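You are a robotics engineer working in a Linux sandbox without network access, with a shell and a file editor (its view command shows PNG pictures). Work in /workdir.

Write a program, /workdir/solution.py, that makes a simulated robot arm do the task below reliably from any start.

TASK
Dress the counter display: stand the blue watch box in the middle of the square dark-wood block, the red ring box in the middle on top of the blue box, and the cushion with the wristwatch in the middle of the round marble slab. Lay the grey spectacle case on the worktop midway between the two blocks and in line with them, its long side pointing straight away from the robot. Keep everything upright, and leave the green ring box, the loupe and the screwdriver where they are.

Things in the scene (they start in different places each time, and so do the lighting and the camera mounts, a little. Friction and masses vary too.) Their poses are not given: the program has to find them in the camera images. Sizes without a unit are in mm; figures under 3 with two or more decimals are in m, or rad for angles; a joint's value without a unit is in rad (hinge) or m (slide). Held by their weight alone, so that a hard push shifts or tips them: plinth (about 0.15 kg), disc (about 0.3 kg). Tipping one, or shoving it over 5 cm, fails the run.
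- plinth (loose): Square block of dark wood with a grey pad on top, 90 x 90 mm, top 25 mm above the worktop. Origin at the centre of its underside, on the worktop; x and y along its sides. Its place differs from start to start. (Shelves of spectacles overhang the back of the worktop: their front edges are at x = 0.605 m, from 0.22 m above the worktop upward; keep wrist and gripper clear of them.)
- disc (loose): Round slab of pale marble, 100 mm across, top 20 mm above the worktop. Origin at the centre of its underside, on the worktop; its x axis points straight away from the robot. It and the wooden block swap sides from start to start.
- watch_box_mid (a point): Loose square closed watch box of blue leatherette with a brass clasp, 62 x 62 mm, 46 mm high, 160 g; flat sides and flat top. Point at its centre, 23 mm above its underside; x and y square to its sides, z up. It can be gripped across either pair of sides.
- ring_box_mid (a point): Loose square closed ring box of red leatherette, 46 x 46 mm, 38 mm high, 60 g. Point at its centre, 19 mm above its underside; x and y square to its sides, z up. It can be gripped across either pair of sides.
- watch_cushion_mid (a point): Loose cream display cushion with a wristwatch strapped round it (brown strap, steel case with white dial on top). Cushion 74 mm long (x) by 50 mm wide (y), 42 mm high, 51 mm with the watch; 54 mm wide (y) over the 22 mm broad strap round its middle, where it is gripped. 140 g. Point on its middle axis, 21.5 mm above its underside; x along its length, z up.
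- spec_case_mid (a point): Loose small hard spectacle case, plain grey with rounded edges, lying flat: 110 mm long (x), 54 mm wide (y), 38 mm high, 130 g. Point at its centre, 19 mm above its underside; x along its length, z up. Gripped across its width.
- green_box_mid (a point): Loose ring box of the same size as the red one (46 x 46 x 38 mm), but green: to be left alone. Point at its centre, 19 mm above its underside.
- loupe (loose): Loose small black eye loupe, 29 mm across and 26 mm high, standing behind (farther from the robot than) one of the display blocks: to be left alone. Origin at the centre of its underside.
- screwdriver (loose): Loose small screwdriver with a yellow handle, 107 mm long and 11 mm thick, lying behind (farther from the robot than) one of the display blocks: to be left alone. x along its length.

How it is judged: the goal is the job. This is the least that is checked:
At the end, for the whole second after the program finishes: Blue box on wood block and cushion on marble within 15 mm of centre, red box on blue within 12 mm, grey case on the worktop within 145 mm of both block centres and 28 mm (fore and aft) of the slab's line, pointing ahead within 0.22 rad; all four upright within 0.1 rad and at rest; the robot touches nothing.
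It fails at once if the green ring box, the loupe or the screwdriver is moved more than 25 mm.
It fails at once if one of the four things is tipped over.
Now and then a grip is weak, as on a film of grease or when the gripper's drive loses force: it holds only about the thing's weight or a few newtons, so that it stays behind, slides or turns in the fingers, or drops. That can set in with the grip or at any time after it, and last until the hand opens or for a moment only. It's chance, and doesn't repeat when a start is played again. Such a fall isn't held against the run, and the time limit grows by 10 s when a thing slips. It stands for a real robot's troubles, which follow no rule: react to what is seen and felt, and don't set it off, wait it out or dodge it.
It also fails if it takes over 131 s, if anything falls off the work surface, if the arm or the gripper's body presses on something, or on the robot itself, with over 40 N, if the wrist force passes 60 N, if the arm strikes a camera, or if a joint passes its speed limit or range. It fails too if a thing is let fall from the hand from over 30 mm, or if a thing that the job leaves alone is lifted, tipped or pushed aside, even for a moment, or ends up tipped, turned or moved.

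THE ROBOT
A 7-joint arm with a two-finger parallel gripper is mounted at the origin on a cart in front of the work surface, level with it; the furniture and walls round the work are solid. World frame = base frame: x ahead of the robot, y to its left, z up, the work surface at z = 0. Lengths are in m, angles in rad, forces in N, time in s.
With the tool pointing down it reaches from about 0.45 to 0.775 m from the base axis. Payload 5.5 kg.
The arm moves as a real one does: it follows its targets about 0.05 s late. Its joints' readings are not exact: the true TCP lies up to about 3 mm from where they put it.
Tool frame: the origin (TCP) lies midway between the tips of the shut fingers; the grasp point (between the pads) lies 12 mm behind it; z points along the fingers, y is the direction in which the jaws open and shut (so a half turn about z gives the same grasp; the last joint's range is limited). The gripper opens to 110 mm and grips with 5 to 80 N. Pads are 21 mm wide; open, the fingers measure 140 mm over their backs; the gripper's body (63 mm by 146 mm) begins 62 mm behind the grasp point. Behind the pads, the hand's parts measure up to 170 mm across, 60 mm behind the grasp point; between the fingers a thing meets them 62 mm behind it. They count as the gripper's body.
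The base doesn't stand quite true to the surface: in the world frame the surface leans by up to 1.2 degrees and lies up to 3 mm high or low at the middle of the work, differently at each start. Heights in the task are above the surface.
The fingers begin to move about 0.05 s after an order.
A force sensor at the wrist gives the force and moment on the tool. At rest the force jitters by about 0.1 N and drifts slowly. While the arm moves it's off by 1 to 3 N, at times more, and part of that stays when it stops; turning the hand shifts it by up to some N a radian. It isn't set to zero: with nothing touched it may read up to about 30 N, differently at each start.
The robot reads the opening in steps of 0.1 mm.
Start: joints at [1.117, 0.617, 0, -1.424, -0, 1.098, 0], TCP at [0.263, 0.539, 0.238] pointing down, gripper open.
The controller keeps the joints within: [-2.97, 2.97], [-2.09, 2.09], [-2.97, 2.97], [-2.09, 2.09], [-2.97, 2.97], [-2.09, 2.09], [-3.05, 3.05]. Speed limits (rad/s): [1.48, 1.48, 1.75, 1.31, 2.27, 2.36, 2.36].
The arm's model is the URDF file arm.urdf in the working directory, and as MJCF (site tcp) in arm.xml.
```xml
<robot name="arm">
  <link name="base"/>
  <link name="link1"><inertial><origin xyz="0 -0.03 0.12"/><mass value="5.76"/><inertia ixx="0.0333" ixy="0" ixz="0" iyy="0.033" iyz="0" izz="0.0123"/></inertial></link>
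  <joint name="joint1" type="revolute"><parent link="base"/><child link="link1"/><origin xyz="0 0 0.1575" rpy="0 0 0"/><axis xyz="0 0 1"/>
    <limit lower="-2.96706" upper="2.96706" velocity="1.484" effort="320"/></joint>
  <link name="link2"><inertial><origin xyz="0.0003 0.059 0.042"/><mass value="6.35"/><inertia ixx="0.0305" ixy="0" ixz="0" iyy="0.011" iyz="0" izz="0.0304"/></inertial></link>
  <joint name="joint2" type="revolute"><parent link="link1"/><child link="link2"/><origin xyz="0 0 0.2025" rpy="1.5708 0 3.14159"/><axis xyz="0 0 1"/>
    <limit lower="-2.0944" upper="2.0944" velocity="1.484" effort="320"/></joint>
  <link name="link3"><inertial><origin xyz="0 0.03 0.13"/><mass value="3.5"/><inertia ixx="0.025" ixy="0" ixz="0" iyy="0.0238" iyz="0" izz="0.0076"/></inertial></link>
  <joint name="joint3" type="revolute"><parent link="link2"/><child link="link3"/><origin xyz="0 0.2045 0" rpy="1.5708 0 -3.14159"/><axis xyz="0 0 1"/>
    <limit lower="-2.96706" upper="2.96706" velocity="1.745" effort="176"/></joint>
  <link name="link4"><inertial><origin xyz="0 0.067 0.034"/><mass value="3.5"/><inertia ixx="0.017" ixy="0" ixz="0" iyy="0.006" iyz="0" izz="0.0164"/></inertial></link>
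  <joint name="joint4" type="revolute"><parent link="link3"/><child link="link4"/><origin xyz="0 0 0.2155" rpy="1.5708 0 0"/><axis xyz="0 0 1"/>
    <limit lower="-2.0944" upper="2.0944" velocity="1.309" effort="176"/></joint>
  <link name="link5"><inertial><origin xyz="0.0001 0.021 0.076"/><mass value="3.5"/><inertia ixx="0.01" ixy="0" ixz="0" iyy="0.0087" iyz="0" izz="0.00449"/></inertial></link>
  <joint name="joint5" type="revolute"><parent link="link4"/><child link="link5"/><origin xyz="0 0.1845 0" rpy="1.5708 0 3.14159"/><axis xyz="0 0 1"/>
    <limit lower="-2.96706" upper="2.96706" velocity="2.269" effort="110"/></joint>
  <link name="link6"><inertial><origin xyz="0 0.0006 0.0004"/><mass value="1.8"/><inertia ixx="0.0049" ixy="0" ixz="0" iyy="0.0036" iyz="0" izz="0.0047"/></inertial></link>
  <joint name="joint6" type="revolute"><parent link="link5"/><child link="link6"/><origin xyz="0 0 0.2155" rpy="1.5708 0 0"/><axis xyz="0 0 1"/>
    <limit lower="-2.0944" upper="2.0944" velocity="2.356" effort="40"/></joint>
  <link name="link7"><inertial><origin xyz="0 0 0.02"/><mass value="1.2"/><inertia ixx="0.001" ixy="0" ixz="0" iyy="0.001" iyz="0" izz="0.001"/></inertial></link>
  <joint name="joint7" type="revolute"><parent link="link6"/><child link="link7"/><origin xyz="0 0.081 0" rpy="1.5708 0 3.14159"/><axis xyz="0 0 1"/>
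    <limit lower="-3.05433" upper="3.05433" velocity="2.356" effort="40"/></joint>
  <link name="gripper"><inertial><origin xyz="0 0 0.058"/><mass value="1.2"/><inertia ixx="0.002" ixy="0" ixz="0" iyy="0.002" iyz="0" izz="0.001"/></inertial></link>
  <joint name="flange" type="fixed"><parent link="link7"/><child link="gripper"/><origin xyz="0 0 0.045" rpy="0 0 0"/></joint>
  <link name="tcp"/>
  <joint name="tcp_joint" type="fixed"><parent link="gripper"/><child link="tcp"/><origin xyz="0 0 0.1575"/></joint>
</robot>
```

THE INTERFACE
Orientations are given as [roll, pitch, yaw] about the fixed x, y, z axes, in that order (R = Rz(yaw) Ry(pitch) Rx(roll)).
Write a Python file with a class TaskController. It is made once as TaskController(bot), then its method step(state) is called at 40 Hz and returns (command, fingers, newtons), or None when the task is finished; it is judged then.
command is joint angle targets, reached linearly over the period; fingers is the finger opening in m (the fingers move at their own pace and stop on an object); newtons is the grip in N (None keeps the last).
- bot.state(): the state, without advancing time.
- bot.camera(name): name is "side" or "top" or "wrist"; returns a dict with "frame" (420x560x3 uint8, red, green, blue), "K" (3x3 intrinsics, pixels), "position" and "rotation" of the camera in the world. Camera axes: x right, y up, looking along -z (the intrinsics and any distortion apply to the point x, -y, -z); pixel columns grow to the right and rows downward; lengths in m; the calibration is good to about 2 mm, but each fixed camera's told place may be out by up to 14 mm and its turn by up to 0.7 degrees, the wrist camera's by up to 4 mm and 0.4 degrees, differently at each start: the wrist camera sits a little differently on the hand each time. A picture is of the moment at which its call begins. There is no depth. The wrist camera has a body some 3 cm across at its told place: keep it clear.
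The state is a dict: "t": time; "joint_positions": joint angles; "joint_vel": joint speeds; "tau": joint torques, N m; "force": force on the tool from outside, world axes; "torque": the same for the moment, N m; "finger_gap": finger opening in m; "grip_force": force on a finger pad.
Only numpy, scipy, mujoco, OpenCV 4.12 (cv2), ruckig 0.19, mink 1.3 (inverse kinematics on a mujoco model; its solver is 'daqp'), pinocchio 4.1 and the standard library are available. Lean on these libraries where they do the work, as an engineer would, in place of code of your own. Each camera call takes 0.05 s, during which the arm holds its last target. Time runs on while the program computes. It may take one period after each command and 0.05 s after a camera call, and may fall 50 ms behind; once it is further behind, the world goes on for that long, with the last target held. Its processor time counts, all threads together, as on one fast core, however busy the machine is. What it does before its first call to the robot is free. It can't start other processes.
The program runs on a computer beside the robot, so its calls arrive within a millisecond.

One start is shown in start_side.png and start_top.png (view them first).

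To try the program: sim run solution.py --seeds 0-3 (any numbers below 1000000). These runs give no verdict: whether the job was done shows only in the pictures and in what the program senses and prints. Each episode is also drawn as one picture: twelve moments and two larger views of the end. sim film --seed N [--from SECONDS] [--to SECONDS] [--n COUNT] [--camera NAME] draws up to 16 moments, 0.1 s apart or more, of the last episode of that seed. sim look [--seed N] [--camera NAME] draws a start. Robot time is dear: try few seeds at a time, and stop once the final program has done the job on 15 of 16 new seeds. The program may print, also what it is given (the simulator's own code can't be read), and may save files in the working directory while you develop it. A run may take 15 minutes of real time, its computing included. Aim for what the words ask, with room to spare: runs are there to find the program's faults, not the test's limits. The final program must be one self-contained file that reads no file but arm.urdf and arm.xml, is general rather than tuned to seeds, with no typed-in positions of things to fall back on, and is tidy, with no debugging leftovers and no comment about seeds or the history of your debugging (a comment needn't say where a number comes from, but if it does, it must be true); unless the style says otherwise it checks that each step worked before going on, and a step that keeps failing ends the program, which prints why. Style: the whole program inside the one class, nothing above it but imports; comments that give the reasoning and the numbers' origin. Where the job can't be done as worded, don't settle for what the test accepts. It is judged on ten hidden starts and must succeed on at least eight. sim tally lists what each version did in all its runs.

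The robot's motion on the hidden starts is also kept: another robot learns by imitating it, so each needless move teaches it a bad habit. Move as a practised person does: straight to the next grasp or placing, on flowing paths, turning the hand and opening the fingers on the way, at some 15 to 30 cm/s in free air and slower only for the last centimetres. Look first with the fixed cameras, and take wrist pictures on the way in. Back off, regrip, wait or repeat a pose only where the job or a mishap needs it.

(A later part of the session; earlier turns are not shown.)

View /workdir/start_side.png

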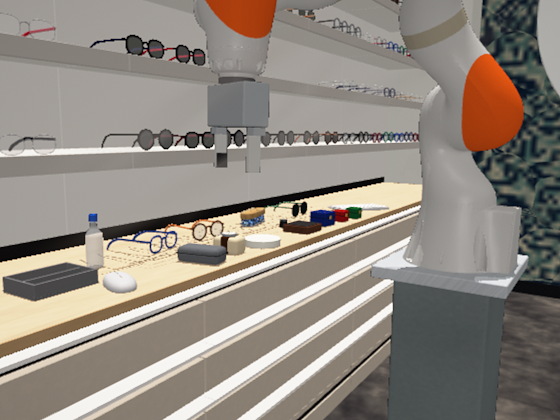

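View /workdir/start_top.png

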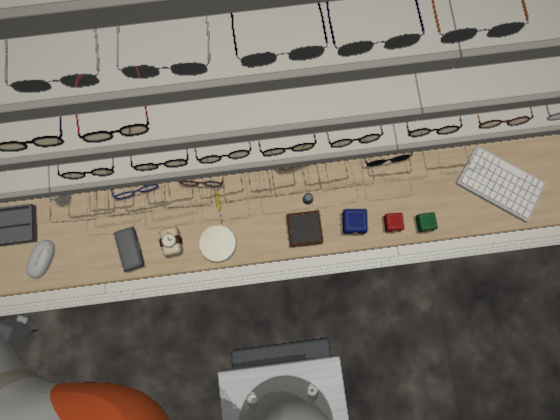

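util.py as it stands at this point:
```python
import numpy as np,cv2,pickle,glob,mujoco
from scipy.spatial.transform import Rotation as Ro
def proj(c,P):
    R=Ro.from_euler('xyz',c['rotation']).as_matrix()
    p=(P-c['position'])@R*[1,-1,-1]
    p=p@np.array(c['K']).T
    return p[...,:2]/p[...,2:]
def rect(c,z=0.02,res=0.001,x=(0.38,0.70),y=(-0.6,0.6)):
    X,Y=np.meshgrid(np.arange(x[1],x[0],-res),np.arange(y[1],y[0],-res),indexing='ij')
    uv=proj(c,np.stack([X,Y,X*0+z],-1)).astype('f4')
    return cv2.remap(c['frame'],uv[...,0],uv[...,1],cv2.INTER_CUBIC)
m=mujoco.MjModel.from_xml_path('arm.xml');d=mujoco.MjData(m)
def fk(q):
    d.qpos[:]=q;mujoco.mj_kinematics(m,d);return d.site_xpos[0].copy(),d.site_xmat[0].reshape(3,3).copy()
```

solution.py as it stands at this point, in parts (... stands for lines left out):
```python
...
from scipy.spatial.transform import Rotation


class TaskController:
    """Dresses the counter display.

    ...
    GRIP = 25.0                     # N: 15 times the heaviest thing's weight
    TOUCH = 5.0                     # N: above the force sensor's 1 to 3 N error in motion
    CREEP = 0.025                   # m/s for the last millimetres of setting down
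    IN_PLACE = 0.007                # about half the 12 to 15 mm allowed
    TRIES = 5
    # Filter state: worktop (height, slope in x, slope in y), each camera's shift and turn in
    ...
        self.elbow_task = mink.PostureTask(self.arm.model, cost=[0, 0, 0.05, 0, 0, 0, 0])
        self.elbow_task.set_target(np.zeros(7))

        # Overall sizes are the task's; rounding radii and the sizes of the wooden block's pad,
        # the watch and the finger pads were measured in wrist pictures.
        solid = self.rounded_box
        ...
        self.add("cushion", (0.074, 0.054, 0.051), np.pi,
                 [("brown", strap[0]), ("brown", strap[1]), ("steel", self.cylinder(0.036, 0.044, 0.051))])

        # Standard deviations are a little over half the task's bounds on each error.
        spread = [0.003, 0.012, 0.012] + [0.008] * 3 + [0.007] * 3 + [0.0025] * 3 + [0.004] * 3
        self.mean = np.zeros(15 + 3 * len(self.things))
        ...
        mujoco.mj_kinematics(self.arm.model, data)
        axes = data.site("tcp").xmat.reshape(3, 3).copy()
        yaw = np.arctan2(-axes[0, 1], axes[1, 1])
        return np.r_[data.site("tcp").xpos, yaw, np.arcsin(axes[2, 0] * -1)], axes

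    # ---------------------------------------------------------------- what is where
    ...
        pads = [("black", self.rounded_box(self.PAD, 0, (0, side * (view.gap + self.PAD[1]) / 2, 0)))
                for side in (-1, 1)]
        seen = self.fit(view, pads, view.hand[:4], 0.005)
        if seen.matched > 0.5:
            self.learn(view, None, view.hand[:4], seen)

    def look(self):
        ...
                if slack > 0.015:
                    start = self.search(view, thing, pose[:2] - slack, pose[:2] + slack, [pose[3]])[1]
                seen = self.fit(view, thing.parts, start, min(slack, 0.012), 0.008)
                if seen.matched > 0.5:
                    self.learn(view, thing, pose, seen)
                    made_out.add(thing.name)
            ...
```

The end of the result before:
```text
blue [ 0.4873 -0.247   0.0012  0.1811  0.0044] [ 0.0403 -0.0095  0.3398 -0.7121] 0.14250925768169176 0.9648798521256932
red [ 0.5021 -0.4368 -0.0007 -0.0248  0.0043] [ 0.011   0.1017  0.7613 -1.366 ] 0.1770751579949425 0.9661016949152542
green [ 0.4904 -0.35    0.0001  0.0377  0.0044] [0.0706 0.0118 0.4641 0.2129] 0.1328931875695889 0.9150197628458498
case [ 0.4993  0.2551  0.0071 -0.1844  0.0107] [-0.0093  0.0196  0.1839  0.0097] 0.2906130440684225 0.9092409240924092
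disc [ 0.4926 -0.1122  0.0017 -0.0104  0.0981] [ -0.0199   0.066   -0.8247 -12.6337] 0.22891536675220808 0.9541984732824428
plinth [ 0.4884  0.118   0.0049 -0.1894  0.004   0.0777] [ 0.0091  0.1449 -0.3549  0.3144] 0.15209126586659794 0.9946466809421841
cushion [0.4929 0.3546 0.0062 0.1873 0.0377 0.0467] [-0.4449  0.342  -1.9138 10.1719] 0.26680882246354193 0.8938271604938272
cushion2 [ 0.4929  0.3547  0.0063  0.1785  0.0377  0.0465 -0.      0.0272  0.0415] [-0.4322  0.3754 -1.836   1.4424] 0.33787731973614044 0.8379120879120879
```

```bash
cd /workdir; python - <<'E'
s=open('solution.py').read()
a=s.index('        # Overall sizes are the task'); b=s.index('        # Standard deviations are')
s=s[:a]+'''        # Overall sizes are the task's. The rounding radii, the block's pad, the slab's outline
        # and the watch were measured in wrist pictures.
        box = self.rounded_box
        self.things = {}
        self.add("plinth", (0.090, 0.090, 0.025), np.pi / 2,
                 [("brown", box((0.090, 0.090, 0.024), 0.004)),
                  ("grey", box((0.078, 0.078, 0.001), 0, (0, 0, 0.024)))])
        self.add("disc", (0.100, 0.100, 0.020), None, [("grey", self.cylinder(0.0983, 0, 0.020))])
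        for colour, size in (("blue", (0.062, 0.062, 0.046)), ("red", (0.046, 0.046, 0.038)),
                             ("green", (0.046, 0.046, 0.038))):
            self.add(colour, size, np.pi / 2, [(colour, box(size, 0.0044))])
        self.add("case", (0.110, 0.054, 0.038), np.pi, [("grey", box((0.110, 0.054, 0.038), 0.0107))])
        # Cream hardly differs from the worktop, so the cushion is known by its strap and watch.
        self.add("cushion", (0.074, 0.054, 0.051), np.pi,
                 [("brown", box((0.022, 0.054, 0.001), 0, (0, 0, 0.042))),
                  ("steel", self.cylinder(0.0375, 0.0465, 0.051))])

'''+s[b:]
s=s.replace("if seen.matched > 0.5:\n                    self.learn(view, thing","if seen.matched > 0.45:\n                    self.learn(view, thing")
s=s.replace("np.arcsin(axes[2, 0] * -1)","-np.arcsin(axes[2, 0])")
s=s.replace("    IN_PLACE =","    CLEARANCE = 0.025               # over other things: nearly all that a load can slide before it drops\n    IN_PLACE =")
s+='''
    def check_hold(self, view):
        """Measures how the load sits in the fingers now, as it may have slid."""
        expected = self.load_pose(view.hand)
        seen = self.fit(view, self.held.parts, expected, 0.008, 0.008)
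        if seen.matched > 0.45:
            self.in_hand[:3] += self.placed(seen.steady[:3] - expected[:3], np.array([0, 0, 0, -view.hand[3]]))
        self.hide(view, self.placed(self.held.body, self.load_pose(view.hand)))

    def load_pose(self, hand):
        return np.r_[self.placed(self.in_hand[:3], hand), hand[3] + self.in_hand[3]]

    # ---------------------------------------------------------------- room

    @staticmethod
    def separation(poses, size, other, other_size):
        """Gap in plan between a rectangle at each of `poses` and another (negative: they overlap)."""
        dx, dy = (poses[..., :2] - other[:2]).T
        turn = poses[..., 3] - other[3]
        c, s = np.abs(np.cos(turn)), np.abs(np.sin(turn))
        gaps = []
        for yaw, own, far in ((poses[..., 3], size, other_size), (other[3], other_size, size)):
            gaps.append(np.abs(dx * np.cos(yaw) + dy * np.sin(yaw)) - (own[0] + far[0] * c + far[1] * s) / 2)
            gaps.append(np.abs(dy * np.cos(yaw) - dx * np.sin(yaw)) - (own[1] + far[0] * s + far[1] * c) / 2)
        return np.max(gaps, axis=0)

    def obstacles(self, poses, but):
        """(pose, size) of all that stands about. The loupe and the screwdriver lie behind the
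        blocks, so a patch as high as the loupe is kept clear behind each."""
        found = [(poses[name], thing.size) for name, thing in self.things.items() if thing is not but]
        for name in ("plinth", "disc"):
            found.append((np.r_[poses[name][:3] + [0.12, 0, 0], 0], (0.12, 0.10, 0.026)))
        return found

    def poses(self):
        return {name: self.pose(thing) for name, thing in self.things.items()}

    def room(self, thing, pose, yaw, poses):
        """Free space beside the fingers when they hold a thing at `pose` with the hand at `yaw`."""
        hand = np.r_[pose[:3], yaw]
        span = (self.FINGER[0], thing.size[1] + 2 * self.FINGER[1])
        return min([self.separation(hand, span, other, size) for other, size in self.obstacles(poses, thing)
                    if other[2] + size[2] > pose[2] + self.TIP_HEIGHT - 0.004] + [1.0])

    def opening_for(self, thing, pose, yaw):
        """Opens up to 10 mm each side of the thing, sharing the room with its neighbours."""
        return thing.size[1] + 2 * np.clip(self.room(thing, pose, yaw, self.poses()) / 2, 0.004, 0.010)

    def floor(self, path, origin, openings):
        """Lowest safe TCP height at each pose of a path. The margins shrink to nothing towards the
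        path's ends, where the hand is meant to be close to things; that rounds the corners."""
        reach = np.array([1, 1, 0, 0.05, 0])
        gone, left = (np.linalg.norm((path - end) * reach, axis=1) for end in (origin, path[-1]))
        away = np.minimum(gone, left)
        margin, clearance = np.minimum(0.002 + 0.3 * away, 0.015), np.minimum(3 * away, self.CLEARANCE)
        hand = path[:, :4] * [1, 1, 0, 1]
        across = np.c_[-np.sin(path[:, 3]), np.cos(path[:, 3]), np.zeros((len(path), 2))]
        spread = (np.where(gone < left, *openings)[:, None] + self.FINGER[1]) / 2
        # Each part: its poses (z: underside above the TCP) and its size. The body begins 72 mm up.
        parts = [(hand + spread * across, self.FINGER), (hand - spread * across, self.FINGER),
                 (hand + [0, 0, 0.068, 0], (0.075, 0.170))]
        if self.held:
            parts.append((np.array([self.load_pose(pose) for pose in hand]), self.held.size))
        obstacles = self.obstacles(self.poses(), self.held)
        floor = np.full(len(path), -1.0)
        for poses, size in parts:
            floor = np.maximum(floor, self.worktop(poses) - poses[:, 2])
            for other, other_size in obstacles:
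                over = self.separation(poses, size, other, other_size) < margin
                floor = np.maximum(floor, np.where(over, other[2] + other_size[2] - poses[:, 2], -1))
        return np.where(away > 0.0007, floor + clearance, -1)

    # ---------------------------------------------------------------- moving

    def profile(self, start, goal, limits, arrive=0.0, at_least=None):
        """Jerk-limited motion from `start` (rows: place, speed, acceleration), period by period."""
        order = ruckig.InputParameter(len(goal))
        order.current_position, order.current_velocity, order.current_acceleration = start.tolist()
        order.target_position, order.target_velocity = list(goal), [arrive] * len(goal)
        order.max_velocity, order.max_acceleration, order.max_jerk = limits
        order.synchronization = ruckig.Synchronization.Phase
        order.minimum_duration = at_least
        motion = ruckig.Trajectory(len(goal))
        ruckig.Ruckig(len(goal)).calculate(order, motion)
        return np.array([motion.at_time(k * self.DT) for k in range(int(motion.duration / self.DT) + 2)])

    @staticmethod
    def stretched(samples, count):
        return samples[np.minimum(np.arange(count), len(samples) - 1)]

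    def plan(self, goal, origin, openings, cruise, creep):
        """One flowing move, as (pose, speed, acceleration) per period: up, across and down overlap
        as far as the things below allow. With `creep` it goes on slowly past the goal, to touch down."""
        now = np.array([self.hand, self.speed, self.accel])
        flat_axes = [0, 1, 3, 4]
        way = np.abs(goal[:2] - self.hand[:2]) + 1e-6
        # 0.28 m/s and 1.3 rad/s of turn keep the joints well inside their speed limits.
        speeds = 0.28 * np.maximum(way / np.linalg.norm(way), 0.4)
        flat = self.profile(now[:, flat_axes], goal[flat_axes],
                            ([*speeds, 1.3, 0.5], [1.0, 1.0, 5.0, 2.0], [7.0, 7.0, 35.0, 15.0]))
        floor = self.floor(np.insert(flat[:, 0], 2, 0, axis=1), origin, openings)
        vertical = ([0.22], [1.0], [8.0])
        cruise = max(cruise, floor.max() + 0.001, goal[2] + (0.006 if creep else 0))
        glide = len(flat) * self.DT * 0.8 if cruise < self.hand[2] - 0.01 else None
        up = self.profile(now[:, 2:3], [cruise], vertical, at_least=glide)

        wait = 0
        if not self.speed[flat_axes].any():
            while wait < len(up) and (self.stretched(up, wait + len(flat))[wait:, 0, 0] < floor).any():
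                wait += 1
        flat = np.concatenate([flat[:1]] * wait + [flat])
        floor = np.r_[np.full(wait, -1.0), floor]
        up = self.stretched(up, len(flat))

        def descend(k):
            if not creep:
                return np.concatenate([up[:k], self.profile(up[k], [goal[2]], vertical)])
            down = self.profile(up[k], [goal[2] + 0.004], vertical, -self.CREEP)
            slow = [[[z], [-self.CREEP], [0]] for z in np.arange(
                down[-1, 0, 0], goal[2] - 0.007, -self.CREEP * self.DT)[1:]]
            return np.concatenate([up[:k], down, slow])

        early, late = 0, len(flat) - 1          # bisect for the first safe moment to start down
        while early < late:
            k = (early + late) // 2
            if (self.stretched(descend(k), len(flat))[k:, 0, 0] >= floor[k:]).all():
                late = k
            else:
                early = k + 1
        height = descend(late)
        count = max(len(flat), len(height))
        return np.insert(self.stretched(flat, count), 2, self.stretched(height, count)[:, :, 0], axis=2)[1:]

    def move(self, aim, opening=None, cruise=-1.0, looks=(), creep=False):
        """Moves to aim(), changing to `opening` once the fingers are clear. For each (distance,
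        height) in `looks` it takes a picture that near the goal and no lower than that, and aims
        anew. Gives "arrived", "touched" or "lost" (the load has left the fingers)."""
        origin, looks = self.hand.copy(), list(looks)
        openings = (self.opening, self.opening if opening is None else opening)
        if self.held:
            openings = (self.held.size[1],) * 2
        while True:
            goal = aim()
            path = self.plan(goal, origin, openings, cruise, creep)
            if looks:
                # A picture holds the arm for 0.05 s, so it's taken at the slowest moment that serves.
                distance, height = looks.pop(0)
                left = np.linalg.norm(path[:, 0, :2] - goal[:2], axis=1)
                serves = (left < distance) & (left >= (looks[0][0] + 0.03 if looks else 0)) & (path[:, 0, 2] > height)
                path = path[:1 + np.argmin(np.linalg.norm(path[:, 1, :3], axis=1) + ~serves)] if serves.any() else path[:1]
                then_look = True
            else:
                then_look = False
            for sample in path:
                if opening is not None and self.hand[2] > self.highest_near(self.hand, 0.08):
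                    self.opening = opening
                yield sample
                if self.held and self.state["finger_gap"] < self.held.size[1] - 0.007:
                    return "lost"
                if self.speed[2] < 0 and self.pressed():
                    return "touched"
            if not then_look:
                return "arrived"
            self.made_out |= self.look()

    def highest_near(self, pose, distance):
        return max([self.top(thing) for thing in self.things.values()
                    if np.linalg.norm(self.pose(thing)[:2] - pose[:2]) < distance] + [self.worktop(pose)])

    def pressed(self):
        """Is something pushing the hand up? The sensor drifts, so its recent past is the zero.
        The jolt that a picture gives the arm is let pass."""
        return (self.state["t"] > self.last_picture + 0.18
                and self.forces[-1] - np.median(self.forces[-24:]) > self.TOUCH)

    def hold(self, periods=1):
        for _ in range(periods):
            yield self.hand, np.zeros(5), np.zeros(5)

    def ease_off(self):
        """Stops where the arm really is, taking back the part of the order it hadn't reached."""
        self.hand = np.r_[self.hand[:2], self.measured_hand(self.state["joint_positions"])[0][2], self.hand[3:]]
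        yield from self.hold()

    # ---------------------------------------------------------------- the job

    def target(self, thing, poses):
        """Where a thing belongs, squared up with what it stands on, and its height above the worktop."""
        if thing.name == "case":
            xy, base, yaw = (poses["plinth"][:2] + poses["disc"][:2]) / 2, 0.0, 0.0
        else:
            under = {"blue": ["plinth"], "red": ["blue", "plinth"], "cushion": ["disc"]}[thing.name]
            xy, base = poses[under[0]][:2], sum(self.things[name].size[2] for name in under)
            yaw = 0.0 if thing.name == "cushion" else poses[under[0]][3]
        now = poses[thing.name][3]
        return np.r_[xy, self.worktop(xy) + base, now + self.wrap(yaw - now, thing.symmetry)], base

    def in_place(self, thing):
        pose, (target, base) = self.pose(thing), self.target(thing, self.poses())
        return (np.linalg.norm(pose[:2] - target[:2]) < self.IN_PLACE and abs(thing.base - base) < 0.005
                and (thing.name != "case" or abs(pose[3] - target[3]) < 0.1))

    def best_grasp(self, thing, hand, poses):
        """(cost in seconds, hand yaw, hand pose at the end) of the best way to move one thing.
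        Less than 20 mm of room beside a finger counts as lost time."""
        pose, target = poses[thing.name], self.target(thing, poses)[0]
        options = []
        for yaw in pose[3] + thing.symmetry * np.arange(-4, 5):
            pick, place = np.r_[pose[:3], yaw], np.r_[target[:3], yaw + target[3] - pose[3]]
            if max(abs(pick[3]), abs(place[3])) < self.YAW_MAX:
                cost = sum(max(np.linalg.norm(b[:2] - a[:2]) / 0.28, abs(b[3] - a[3]) / 1.3) + 0.2 * abs(b[3] - a[3])
                           + 2 * (max(0.020 - self.room(thing, b, b[3], poses), 0) / 0.008) ** 2
                           for a, b in ((hand, pick), (pick, place)))
                options.append((cost, yaw, place))
        return min(options, key=lambda option: option[0], default=(np.inf, 0.0, hand))

    def next_job(self):
        """The thing to move next and the hand's yaw for it, from the cheapest order; None if all's done.
        The red box goes last: the hand's body would pass too near the finished stack."""
        left = [self.things[name] for name in ("blue", "cushion", "case") if not self.in_place(self.things[name])]
        last = [] if self.in_place(self.things["red"]) else [self.things["red"]]
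        plans = []
        for order in itertools.permutations(left):
            poses, hand, total, jobs = self.poses(), self.hand, 0.0, []
            for thing in [*order, *last]:
                cost, yaw, hand = self.best_grasp(thing, hand, poses)
                poses[thing.name] = self.target(thing, poses)[0]
                total += cost
                jobs.append((thing, yaw))
            plans.append((total, jobs[0] if jobs else None))
        return min(plans, key=lambda plan: plan[0])[1]

    def pick(self, thing, yaw):
        """Goes to a thing and grips it. True if it's properly between the fingers."""
        turn = yaw - self.pose(thing)[3]

        def aim():
            x, y, z, yaw = self.pose(thing)
            # Until the thing's place is sure, the hand stays back from the shelves.
            x = min(x, self.X_MAX - 2 * self.doubt(thing))
            return np.array([x, y, z + self.TIP_HEIGHT, yaw + turn, self.LEAN])

        looks = [(0.07, self.top(thing) + 0.035)]
        if self.doubt(thing) > 0.005:
            looks.insert(0, (0.16, self.top(thing) + 0.045))
        self.made_out = set()
        result = yield from self.move(aim, self.opening_for(thing, self.pose(thing), yaw),
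                                      self.top(thing) + self.LOOK_HEIGHT, looks)
        if result == "touched":
            print(f"The fingers met something on the way down to the {thing.name}")
            yield from self.ease_off()
            return False
        # Shutting at 0.15 m/s centres the thing without knocking it.
        for _ in range(40):
            self.opening = max(self.opening - 0.15 * self.DT, thing.size[1] - 0.025)
            yield from self.hold()
            if self.state["grip_force"] > 0.7 * self.GRIP:
                break
        if abs(self.state["finger_gap"] - thing.size[1]) > 0.005:
            print(f"The fingers didn't shut on the {thing.name}")
            return False
        self.opening = thing.size[1] - 0.025
        pose = self.pose(thing)
        # The jaws have centred and squared it; along the pads it stays where it was seen.
        along = self.placed(pose[:3] - self.hand[:3], np.array([0, 0, 0, -self.hand[3]]))
        self.held, self.in_hand = thing, np.array([along[0], 0, along[2], -turn])
        return True

    def place(self, thing):
        """Carries the load to its place, feels it down and lets go. True if it's then seen standing there."""
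        def aim():
            target = self.target(thing, self.poses())[0]
            yaw = target[3] - self.in_hand[3]
            return np.r_[target[:3] - self.placed(self.in_hand[:3], np.array([0, 0, 0, yaw])), yaw, self.LEAN]

        result = yield from self.move(aim, looks=[(0.05, aim()[2] + 0.018)], creep=True)
        pose = self.load_pose(self.hand)
        self.held = None
        self.assume(thing, pose, 0.003)
        if result == "lost":
            print(f"The {thing.name} slipped out of the fingers")
            return False
        yield from self.ease_off()
        thing.base = self.target(thing, self.poses())[1]
        self.opening = self.opening_for(thing, pose, self.hand[3])
        for _ in range(40):
            yield from self.hold()
            if self.state["finger_gap"] > self.opening - 0.006:
                break
        return thing.name in self.look()

    def find_again(self, thing):
        raise self.Stop("lost")
        yield

    def run(self):
        self.arm.update(self.state["joint_positions"])
        self.hand = self.measured_hand(self.state["joint_positions"])[0]
        self.speed, self.accel = np.zeros(5), np.zeros(5)
        self.survey()
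        while job := self.next_job():
            thing, yaw = job
            thing.tries += 1
            if thing.tries > self.TRIES:
                raise self.Stop(f"the {thing.name} isn't in place after {self.TRIES} tries")
            if not ((yield from self.pick(thing, yaw)) and (yield from self.place(thing))):
                yield from self.find_again(thing)
        clear = np.r_[self.hand[:2], self.highest_near(self.hand, 0.08) + 0.035, self.hand[3:]]
        yield from self.move(lambda: clear, cruise=clear[2])
        print("Done")
'''
open('solution.py','w').write(s)
E
cat > mkdev.py <<'E'
# builds dev.py = solution + recording
s=open('solution.py').read().replace('class TaskController:','class Base:')
s+='''

import pickle,time
class Rec:
    def __init__(s,bot): s.bot=bot; s.pics=[]
    def state(s): s.st=s.bot.state(); return s.st
    def camera(s,n):
        c=s.bot.camera(n); s.pics.append(dict(c,st=s.st,name=n,fits=[])); return c
class TaskController(Base):
    def __init__(s,bot):
        Base.__init__(s,Rec(bot)); s.log=[]; s.ev=[]
    def fit(s,view,parts,start,*a,**k):
        r=Base.fit(s,view,parts,start,*a,**k)
        name=next((t.name for t in s.things.values() if t.parts is parts),'pad')
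        p=getattr(r,'steady',r.pose)
        s.bot.pics[-1]['fits'].append(dict(name=name,start=start.copy(),pose=p.copy(),matched=r.matched,in_view=r.in_view,sd=np.sqrt(np.diag(r.cov)),held=bool(s.held and s.held.name==name),px=[s.outline(view,s.placed(q,p))[1] for _,q in parts]))
        return r
    def move(s,aim,*a,**k):
        t=s.state['t']; r=yield from Base.move(s,aim,*a,**k)
        s.ev.append((t,s.state['t'],r,s.held and s.held.name,(s.hand-aim())*1e3,s.hand.copy())); return r
    def step(s,st):
        t=time.process_time(); r=Base.step(s,st)
        s.log.append(dict(st,hand=s.hand.copy(),speed=s.speed.copy(),op=s.opening,held=s.held and s.held.name,cpu=time.process_time()-t))
        if r is None:
            s.bot.state(); s.bot.camera('top'); s.bot.camera('wrist')
            P=s.poses(); f='d/r_%d.pkl'%(time.time()*1e4)
            print(f,{n:(np.round((P[n]-s.target(s.things[n],P)[0])*1e3).tolist(),s.things[n].tries) for n in('blue','red','cushion','case')})
            pickle.dump(dict(log=s.log,pics=s.bot.pics,ev=s.ev,poses=P,mean=s.mean),open(f,'wb'))
        return r
'''
open('dev.py','w').write(s)
E
cat > show.py <<'E'
from util import *
import sys
np.set_printoptions(precision=1,suppress=True,linewidth=170)
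f=sys.argv[1] if len(sys.argv)>1 and sys.argv[1]!='-' else sorted(glob.glob('d/r_*'))[-1]
D=pickle.load(open(f,'rb'))
for e in D['ev']: print('%.2f-%.2f'%e[:2],e[2],e[3],e[4],e[5]*1e3)
ims=[]
for p in D['pics']:
    print('pic %.2f'%p['st']['t'],p['name'])
    im=p['frame'].copy()
    for r in p['fits']:
        if p['name']!='top': print('   ',r['name'],'HELD'*r['held'],(r['pose']-r['start'])*1e3,r['sd']*1e3,'%.2f %.2f'%(r['in_view'],r['matched']))
        for px in r['px']:
            for q in px:
                if abs(q).max()<2000: cv2.circle(im,tuple(np.round(q).astype(int).tolist()),1,(0,255,0) if r['matched']>.45 else (255,0,255),-1)
    cv2.putText(im,'%.2f'%p['st']['t'],(5,20),0,.7,(255,255,0),2); ims.append(im)
ims=ims[2:]; ims+=[ims[0]*0]*(-len(ims)%4)
cv2.imwrite('r0.png',cv2.resize(np.vstack([np.hstack(ims[i:i+4]) for i in range(0,len(ims),4)]),None,fx=.8,fy=.8,interpolation=cv2.INTER_AREA)[...,::-1])
L=D['log']; t=np.array([l['t'] for l in L]); P=np.array([fk(l['joint_positions'])[0] for l in L])
V=np.array([np.linalg.norm(fk(l['joint_positions']+l['joint_vel']*1e-3)[0]-p)*1e3 for l,p in zip(L,P)])
im=np.full((1000,1800,3),255,'u1')
def pl(x,y,c): cv2.polylines(im,[np.c_[x,y].astype('i4')],False,c,1,cv2.LINE_AA)
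X=t/t[-1]*1780+10
for k in range(int(t[-1])+1): x=int(k/t[-1]*1780+10); cv2.line(im,(x,400),(x,1000),(230,230,230)); cv2.putText(im,str(k),(x,995),0,.4,0)
pl(900-P[:,1]*1600,380-P[:,2]*1600,(0,0,0)); pl(X,600-V*600,(200,0,0)); F=np.array([l['force'][2] for l in L]); pl(X,750-(F-np.median(F))*6,(0,0,200))
pl(X,980-np.array([l['finger_gap'] for l in L])*1500,(0,130,0)); pl(X,980-np.array([l['grip_force'] for l in L])*4,(150,0,150))
cv2.imwrite('r1.png',im)
print('cpu',sorted([round(l['cpu'],3) for l in L])[-8:],'gaps',np.sort(np.diff(t))[-16:]*1e3)
if len(sys.argv)>2:
    for l,p in zip(L,P):
        if float(sys.argv[2])<=l['t']<=float(sys.argv[3]): print('%.3f'%l['t'],p*1e3,l['hand'][2].round(4),l['force'],'%.1f %.1f %.1f'%(l['op']*1e3,l['finger_gap']*1e3,l['grip_force']),l['held'])
E
python mkdev.py; sim run dev.py --seeds 0; python show.py
```

```text
seed 0: ran (22.72 s, 0.05 s of it while the program computed)
  peaks (forces smoothed over 0.04 s; joint_speed as a share of its limit): {'wrist_N': 33.39, 'joint_speed': 0.49}
  printed:
    Done
    d/r_17992181735806.pkl {'blue': ([-0.0, -1.0, -0.0, 3.0], 1), 'red': ([2.0, 2.0, 0.0, 6.0], 1), 'cushion': ([0.0, -0.0, 0.0, 9.0], 1), 'case': ([0.0, 0.0, 0.0, -3.0], 1)}
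seed 0 drawn, picture: /workdir/pics/film_18_0.png
1 run
0.00-1.98 arrived None [0. 0. 0. 0. 0.] [493.4 355.5  17.2 186.2 100. ]
2.20-5.03 touched cushion [-0.   0.  -0.8 -0.   0. ] [ 493.9 -110.9   30.2   -0.   100. ]
5.20-6.90 arrived None [-0.  0. -0.  0.  0.] [ 487.7 -246.3   10.4  183.7  100. ]
7.12-9.45 touched blue [-0. -0. -1. -0.  0.] [ 488.9  118.7   37.9 -183.8  100. ]
9.62-11.30 arrived None [ 0.  0. -0.  0.  0.] [ 499.2  255.3   11.6 -184.2  100. ]
11.53-13.57 touched case [-0.  -0.   2.2 -0.   0. ] [490.8   3.8   7.4  -0.  100. ]
13.75-16.45 arrived None [ 0.  0. -0. -0.  0.] [ 502.5 -435.6    9.9  -31.1  100. ]
16.68-20.60 arrived red [ 0.  -0.  -6.9  0.   0. ] [ 495.1  121.2  100.7 -182.9  100. ]
20.70-21.32 arrived None [0. 0. 0. 0. 0.] [ 495.1  121.2  145.8 -182.9  100. ]
pic 0.00 top
pic 0.10 wrist
    pad  [-1.4 -1.5  1.2  3.8] [0.  0.1 0.1 1.4] 1.00 0.99
pic 0.82 wrist
pic 1.40 wrist
    cushion  [ 1.6  1.9  6.4 24. ] [0.4 0.4 1.6 7.1] 1.00 0.61
    case  [ 1.   0.8  1.3 22.2] [0.2 1.2 1.8 6.1] 0.48 0.95
pic 4.42 wrist
    cushion HELD [-0.2 -0.5  0.6 32.9] [ 0.7  0.1  1.6 18.5] 0.31 0.55
    disc  [  2.2   0.7   0.6 164.4] [ 0.3  0.2  1.2 50.4] 0.47 0.86
    blue  [2.  0.3 1.5 7.2] [0.6 1.2 1.9 8.4] 0.31 1.00
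pic 5.20 wrist
    cushion  [-0.1 -0.1 -0.1 -0.4] [0.4 0.1 0.8 9.5] 0.40 0.57
    disc  [ 0.2 -0.2 -0.1 31.8] [ 0.2  0.1  0.9 48.3] 0.46 0.90
pic 6.28 wrist
    cushion  [ 0.5 -1.2  2.5 20.9] [0.5 0.8 1.4 8.8] 0.79 0.54
    blue  [ 0.1 -0.2  0.8  2.8] [0.4 0.3 1.3 3.9] 0.96 0.98
    disc  [-0.6  0.2 -0.5 21.4] [ 0.3  0.5  1.4 63.4] 0.48 0.87
    green  [ 1.  -0.1 -0.1 16.9] [0.5 1.2 1.7 8.7] 0.62 0.93
pic 9.00 wrist
    blue HELD [ 0.  -0.3  1.   1.1] [0.3 0.1 0.6 5.4] 0.34 1.00
    plinth  [-0.9  0.2  1.2 15.1] [0.3 0.2 0.9 3.5] 0.41 0.97
pic 9.62 wrist
    blue  [ -8.9  -1.1 -38.4   0.4] [0.4 0.1 0.9 6.8] 0.62 0.62
    plinth  [0.5 0.5 7.2 1.6] [0.3 0.1 0.6 3.1] 0.44 0.93
pic 10.70 wrist
    case  [ 0.6  2.2  8.7 -7.3] [0.3 0.2 1.7 3.6] 0.68 0.92
    blue  [ 2.5  1.3  3.6 -2.2] [0.5 0.6 1.1 6.4] 0.47 0.98
    plinth  [ 0.6  1.3  6.9 -6.1] [0.4 1.  2.8 3.4] 0.40 1.00
pic 13.20 wrist
    case HELD [ 0.2 -0.1  6.  -4.5] [0.2 0.3 0.7 7.7] 0.39 0.80
    plinth  [-0.1  1.   1.6 -3.5] [0.4 0.8 1.9 3.6] 0.36 0.94
    disc  [ 0.7  1.4  6.3 16. ] [ 0.3  0.7  1.5 50.7] 0.32 1.00
pic 13.75 wrist
    case  [ 0.6 -0.1  3.5 -2.7] [0.2 0.1 0.6 4.5] 0.48 0.84
pic 15.93 wrist
    red  [ 0.5 -1.5 -1.2 -1.4] [0.6 0.3 1.7 6.4] 0.90 0.95
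    green  [-0.4 -0.3 -1.1 -0.3] [0.6 0.5 1.7 7.3] 0.76 0.94
pic 19.10 wrist
    red HELD [ -7.   -3.3 -24.2  -3.6] [0.5 0.1 1.4 9.3] 0.50 0.76
    blue  [ 2.   1.2  5.  -6.1] [0.4 0.2 1.3 7.2] 0.46 0.98
    plinth  [ 0.5  0.2  3.7 -1.4] [0.4 0.1 1.3 3.7] 0.47 1.00
    case  [0.1 0.9 2.2 0.7] [0.3 0.4 0.9 2.9] 1.00 0.96
pic 20.70 wrist
    red  [ -4.9   2.8 -28.4   2.3] [0.6 0.1 1.5 8.4] 0.72 0.68
    blue  [ 1.3  0.7  4.4 -4. ] [0.4 0.2 1.2 7.4] 0.46 0.93
    plinth  [ 0.6  0.1  3.8 -0. ] [0.4 0.1 1.2 3.5] 0.51 0.98
    case  [0.3 0.8 2.8 0.3] [0.3 0.5 0.9 2.8] 1.00 0.92
pic 21.32 top
pic 21.32 wrist
cpu [0.019, 0.019, 0.02, 0.022, 0.023, 0.023, 0.023, 0.134] gaps [ 25.  25.  75.  75.  75.  75.  75.  75.  75.  75.  75.  75.  75.  75.  75. 175.]
```

View /workdir/r0.png

View /workdir/r1.png

```bash
cd /workdir; python show.py - 1.9 2.4 | tail -21;python show.py - 9.2 9.7 | tail -19; python show.py - 16.4 17.2 | tail -32
```

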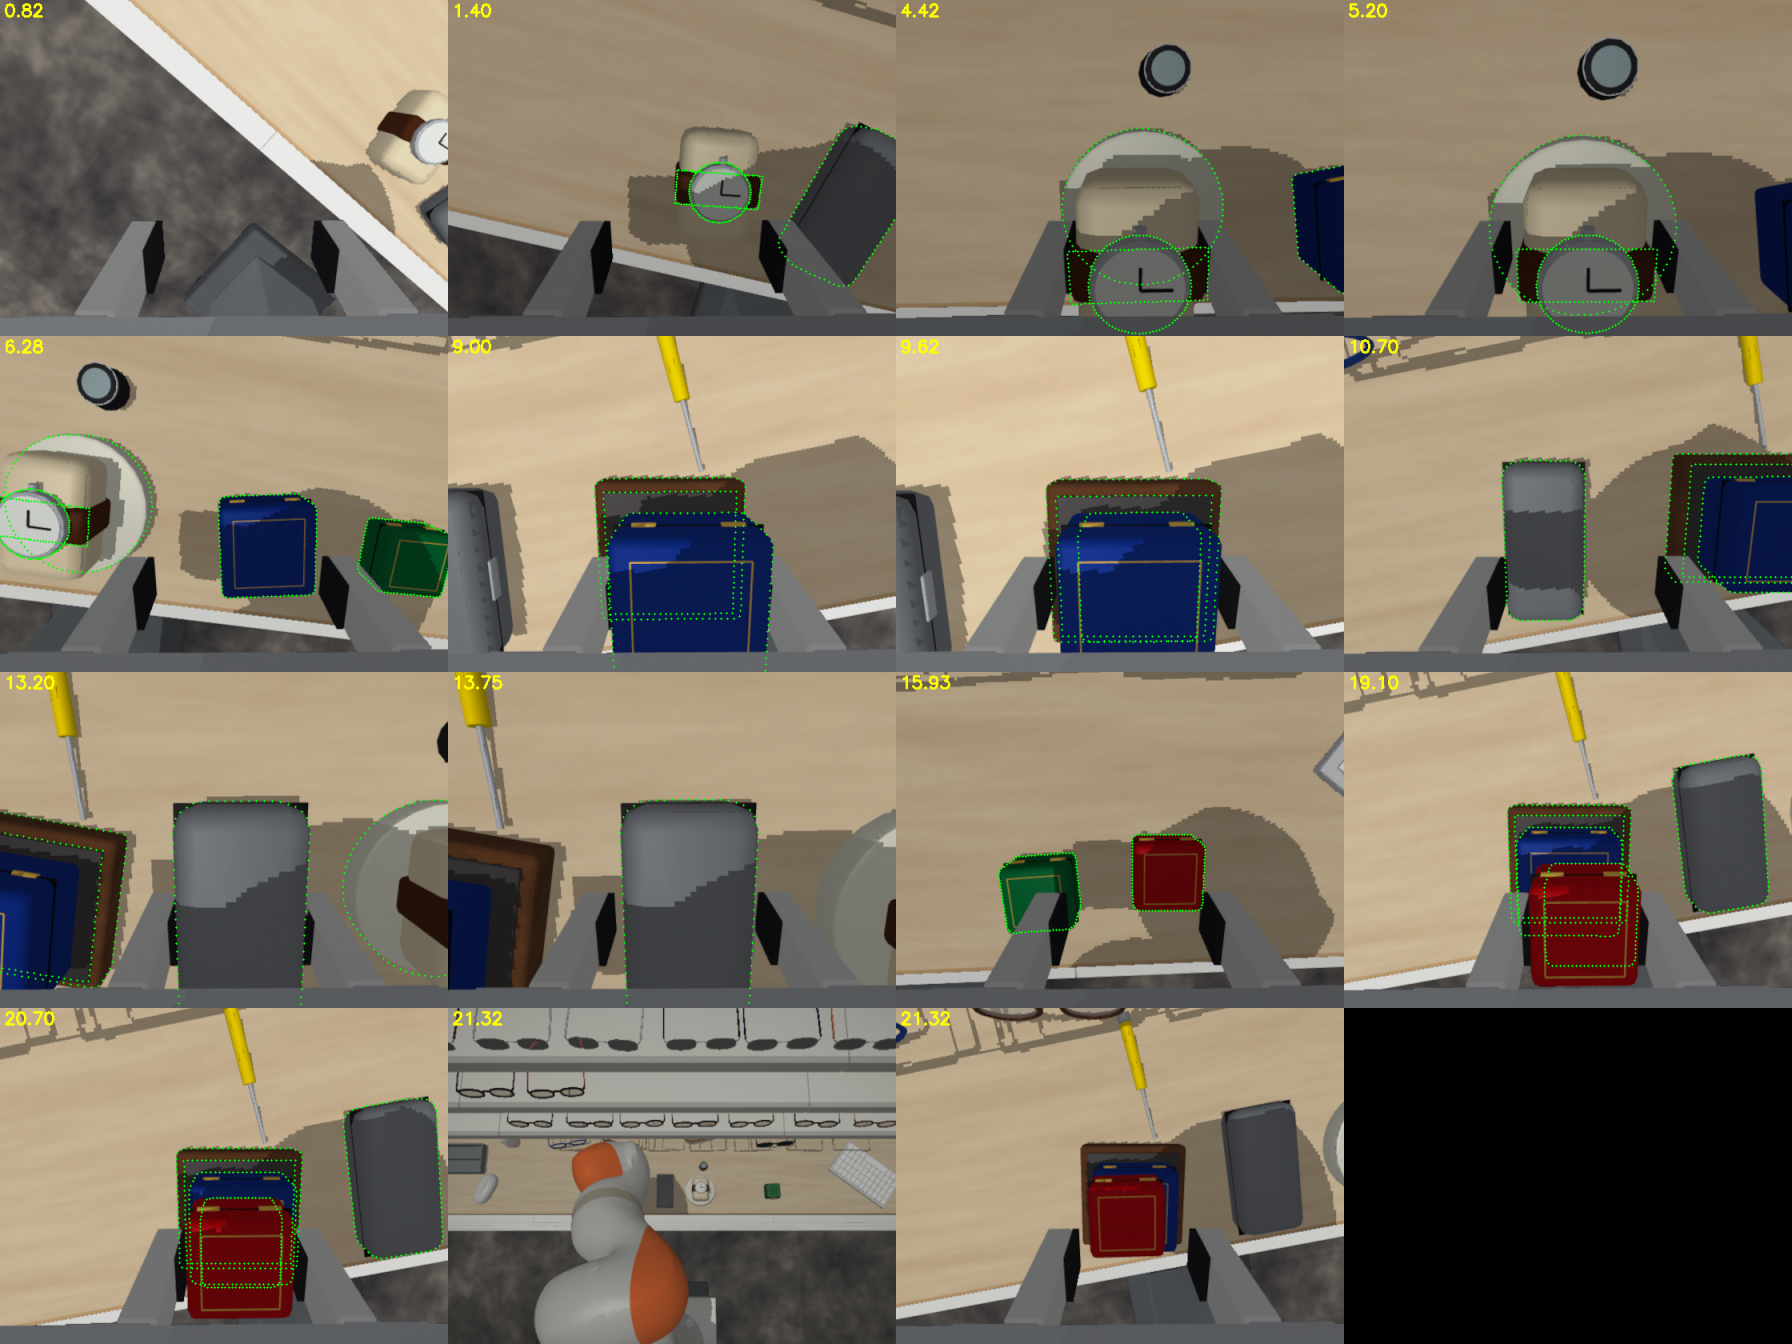

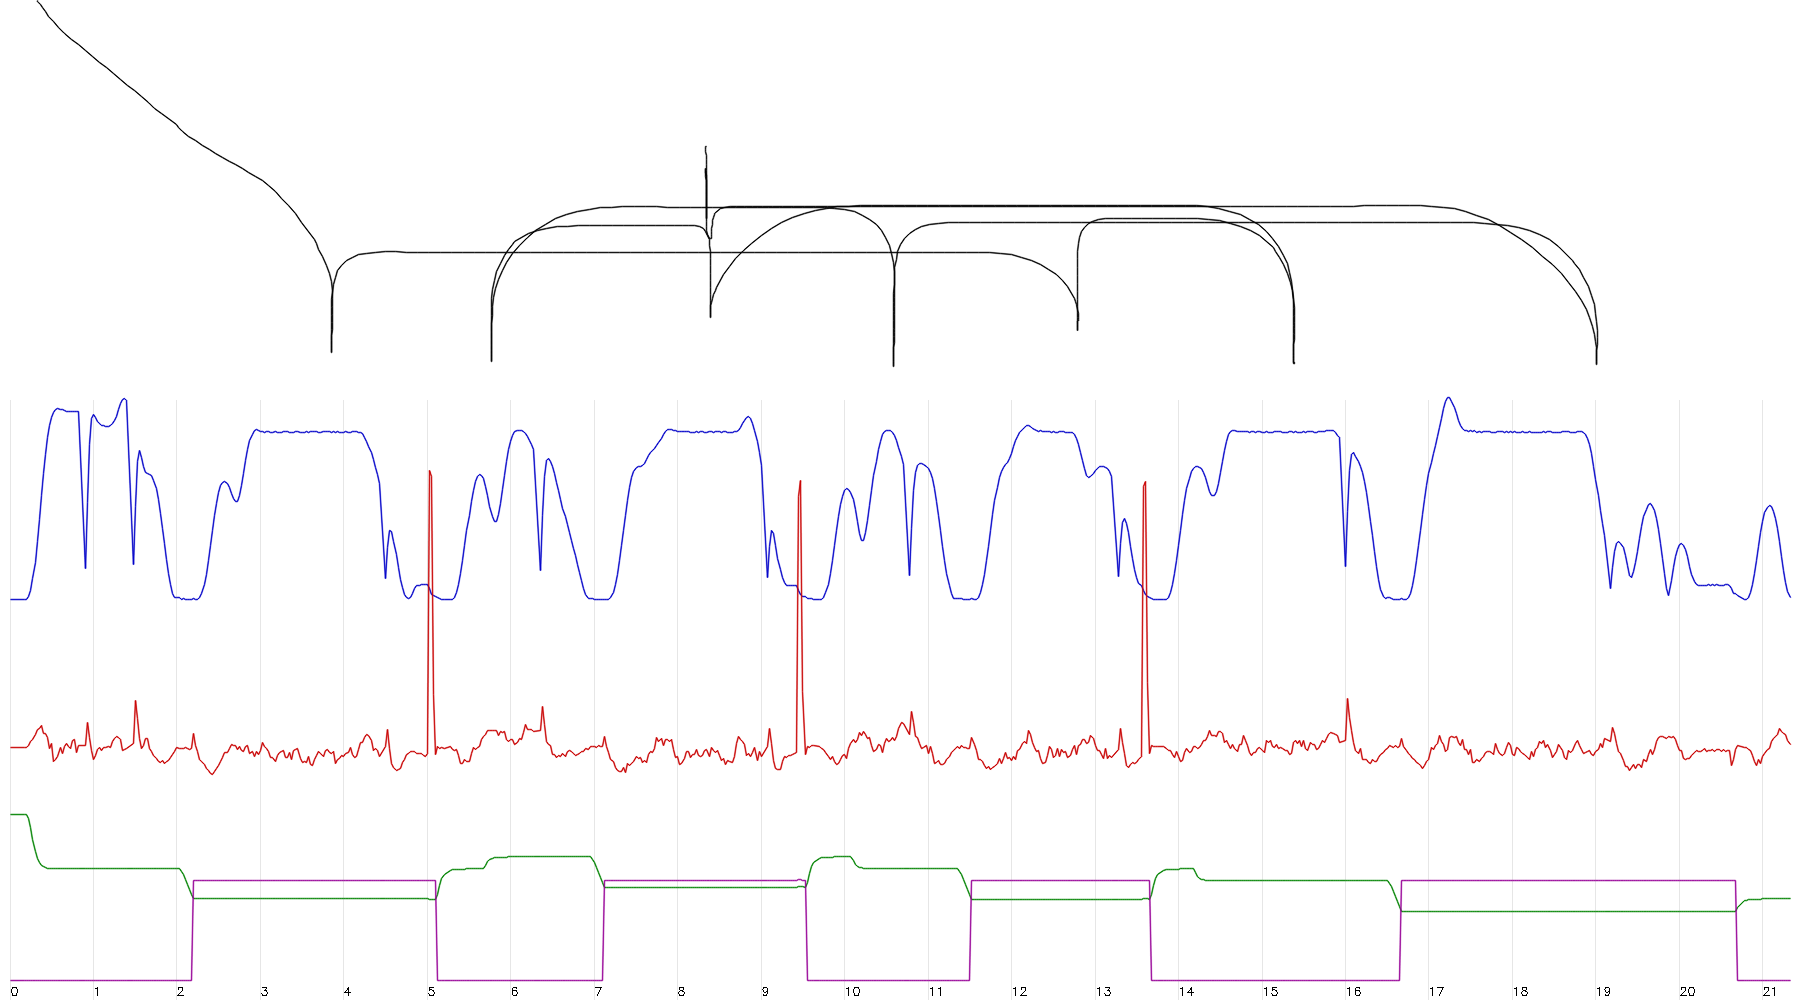

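```text
1.900 [493.1 355.3  18.4] 0.0172 [  6.3  10.4 -19.8] 74.0 74.0 0.0 None
1.925 [493.1 355.3  17.6] 0.0172 [  6.7  10.5 -19.4] 74.0 74.0 0.0 None
1.950 [493.2 355.4  17.1] 0.0172 [  6.6  10.3 -18.9] 74.0 74.0 0.0 None
1.975 [493.2 355.4  16.9] 0.0172 [  6.1  10.  -18.4] 70.2 74.0 0.0 None
2.000 [493.3 355.4  17. ] 0.0172 [  6.1  10.1 -17.7] 66.5 74.0 0.0 None
2.025 [493.3 355.4  17. ] 0.0172 [  6.   10.6 -17.9] 62.7 74.0 0.0 None
2.050 [493.4 355.5  17.1] 0.0172 [  6.2  10.2 -17.9] 59.0 72.5 0.0 None
2.075 [493.4 355.5  17.1] 0.0172 [  6.2  10.3 -17.9] 55.2 70.0 0.0 None
2.100 [493.4 355.5  17.1] 0.0172 [  6.1  10.3 -17.7] 51.5 67.1 0.0 None
2.125 [493.4 355.5  17.2] 0.0172 [  5.9  10.3 -17.9] 47.7 63.9 0.0 None
2.150 [493.4 355.5  17.2] 0.0172 [  6.   10.5 -18. ] 44.0 60.4 0.0 None
2.175 [493.4 355.5  17.2] 0.0172 [  5.9  10.3 -17.9] 40.2 56.8 0.0 None
2.200 [493.4 355.5  17.2] 0.0172 [  4.7  10.  -15.4] 29.0 54.1 25.0 cushion
2.225 [493.4 355.5  17.2] 0.0174 [  5.7  10.5 -17.3] 29.0 54.1 24.9 cushion
2.250 [493.4 355.5  17.2] 0.0178 [  6.1  10.7 -18.4] 29.0 54.1 24.9 cushion
2.275 [493.4 355.5  17.3] 0.0185 [  6.1  10.8 -19.7] 29.0 54.1 24.9 cushion
2.300 [493.4 355.5  17.4] 0.0198 [  6.   10.8 -20. ] 29.0 54.1 24.9 cushion
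2.325 [493.3 355.4  17.9] 0.0217 [  6.2  10.7 -20.6] 29.0 54.1 24.9 cushion
2.350 [493.3 355.4  18.7] 0.0242 [  6.3  10.4 -21.3] 29.0 54.1 24.9 cushion
2.375 [493.2 355.4  20.1] 0.0273 [  5.6  10.  -21.6] 29.0 54.1 24.9 cushion
2.400 [493.2 355.3  22. ] 0.031 [  6.1  10.4 -22.1] 29.0 54.1 24.9 cushion
9.200 [489.2 118.3  46.6] 0.0435 [  6.3  10.2 -21.4] 37.0 61.9 24.9 blue
9.225 [489.  118.5  45.1] 0.0429 [  5.6  10.1 -21.4] 37.0 61.9 24.9 blue
9.250 [488.9 118.6  44. ] 0.0422 [  6.  10. -20.] 37.0 61.9 24.9 blue
9.275 [488.8 118.6  43.2] 0.0416 [  6.   10.1 -19.2] 37.0 61.9 24.9 blue
9.300 [488.7 118.7  42.5] 0.041 [  5.8   9.8 -19.4] 37.0 61.9 24.9 blue
9.325 [488.7 118.7  41.9] 0.0404 [  6.2  10.2 -19.1] 37.0 61.9 24.9 blue
9.350 [488.8 118.7  41.4] 0.0397 [  6.4   9.9 -19.1] 37.0 61.9 24.9 blue
9.375 [488.8 118.7  40.8] 0.0391 [  6.3  10.1 -18.8] 37.0 61.9 24.9 blue
9.400 [488.8 118.7  40.2] 0.0385 [  5.9   9.9 -18.8] 37.0 61.9 24.9 blue
9.425 [488.8 118.7  39.5] 0.0379 [  6.2  10.1 -18.5] 37.0 61.9 24.9 blue
9.450 [488.9 118.7  39. ] 0.039 [-1.3  6.9 24.1] 37.0 62.0 25.0 None
9.475 [489.1 118.7  38.8] 0.039 [-2.   7.3 26.8] 82.0 62.0 25.0 None
9.500 [489.2 118.7  38.9] 0.039 [ 5.4  9.6 -8.5] 82.0 62.0 25.0 None
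9.525 [489.1 118.7  39.1] 0.039 [  5.9   9.9 -18.9] 82.0 61.9 24.9 None
9.550 [489.  118.7  39.1] 0.039 [  6.    9.9 -17.5] 82.0 65.0 0.0 None
9.575 [489.  118.7  39.1] 0.039 [  6.1   9.8 -17.7] 82.0 71.0 0.0 None
9.600 [488.9 118.7  39.1] 0.039 [  6.2   9.8 -17.4] 82.0 75.5 0.0 None
9.625 [488.9 118.7  39.1] 0.039 [  6.3  10.  -17.4] 82.0 78.2 0.0 None
9.700 [488.9 118.7  39. ] 0.0392 [  6.    9.8 -17.6] 82.0 81.1 0.0 None
16.425 [ 502.3 -435.4   10. ] 0.0099 [  5.7   9.7 -18.9] 66.0 66.0 0.0 None
16.450 [ 502.3 -435.4    9.7] 0.0099 [  5.8  10.  -18.6] 62.2 66.0 0.0 None
16.475 [ 502.4 -435.5    9.6] 0.0099 [  6.   10.3 -18.1] 58.5 66.0 0.0 None
16.500 [ 502.4 -435.5    9.7] 0.0099 [  6.2  10.2 -17.9] 54.7 66.0 0.0 None
16.525 [ 502.4 -435.5    9.7] 0.0099 [  6.1  10.4 -17.4] 51.0 64.5 0.0 None
16.550 [ 502.5 -435.6    9.8] 0.0099 [  6.   10.3 -17.5] 47.2 62.0 0.0 None
16.575 [ 502.5 -435.6    9.8] 0.0099 [  6.1  10.1 -17.7] 43.5 59.1 0.0 None
16.600 [ 502.5 -435.6    9.9] 0.0099 [  6.2  10.  -17.4] 39.7 55.9 0.0 None
16.625 [ 502.5 -435.6    9.9] 0.0099 [  6.2  10.1 -17.7] 36.0 52.4 0.0 None
16.650 [ 502.5 -435.6    9.9] 0.0099 [  6.1  10.1 -17.6] 32.2 48.8 0.0 None
16.675 [ 502.5 -435.6    9.9] 0.0099 [  5.8   9.9 -16.3] 21.0 45.9 25.0 red
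16.700 [ 502.5 -435.6    9.9] 0.0101 [  6.2  10.  -17.6] 21.0 45.9 25.0 red
16.725 [ 502.5 -435.6    9.9] 0.0105 [  6.3  10.1 -18.2] 21.0 45.9 24.9 red
16.750 [ 502.5 -435.6   10. ] 0.0112 [  6.   10.3 -18.7] 21.0 45.9 24.9 red
16.775 [ 502.5 -435.5   10.2] 0.0125 [  6.1  10.1 -19.1] 21.0 45.9 24.9 red
16.800 [ 502.4 -435.5   10.6] 0.0144 [  6.5  10.1 -19.6] 21.0 45.9 24.9 red
16.825 [ 502.4 -435.5   11.4] 0.0169 [  6.6  10.3 -19.8] 21.0 45.9 24.9 red
16.850 [ 502.4 -435.4   12.8] 0.02 [  6.5   9.8 -20.2] 21.0 45.9 24.9 red
16.875 [ 502.3 -435.4   14.7] 0.0237 [  6.6   9.8 -20.4] 21.0 45.9 24.9 red
16.900 [ 502.3 -435.3   17.3] 0.0281 [  7.5   9.8 -20.8] 21.0 45.9 24.9 red
16.925 [ 502.2 -435.    20.5] 0.0329 [  6.9   9.  -21.3] 21.0 45.9 24.9 red
16.950 [ 502.2 -434.7   24.3] 0.0381 [  6.4   7.8 -20.7] 21.0 45.9 24.9 red
16.975 [ 502.2 -434.    28.7] 0.0435 [  5.6   8.2 -20. ] 21.0 45.9 24.9 red
17.000 [ 502.1 -432.8   33.6] 0.0489 [  6.1   7.5 -19.7] 21.0 45.9 24.9 red
17.025 [ 502.1 -431.1   38.8] 0.0544 [  5.8   7.7 -17.7] 21.0 45.9 24.9 red
17.050 [ 502.1 -428.8   44.3] 0.0599 [  7.    6.4 -18.1] 21.0 45.9 24.9 red
17.075 [ 502.  -425.9   49.8] 0.0654 [  7.1   6.2 -17.4] 21.0 45.9 24.9 red
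17.100 [ 501.9 -422.3   55.4] 0.0709 [  7.3   7.7 -17. ] 21.0 45.9 24.9 red
17.125 [ 501.9 -418.1   61. ] 0.0764 [  5.8   8.4 -15.7] 21.0 45.9 24.9 red
17.150 [ 501.7 -413.2   66.5] 0.0818 [  5.7   8.8 -16.7] 21.0 45.9 24.9 red
17.175 [ 501.6 -407.7   72. ] 0.0869 [  5.9   8.4 -17.2] 21.0 45.9 24.9 red
17.200 [ 501.5 -401.7   77.5] 0.0916 [  6.7   7.3 -18.3] 21.0 45.9 24.9 red
```

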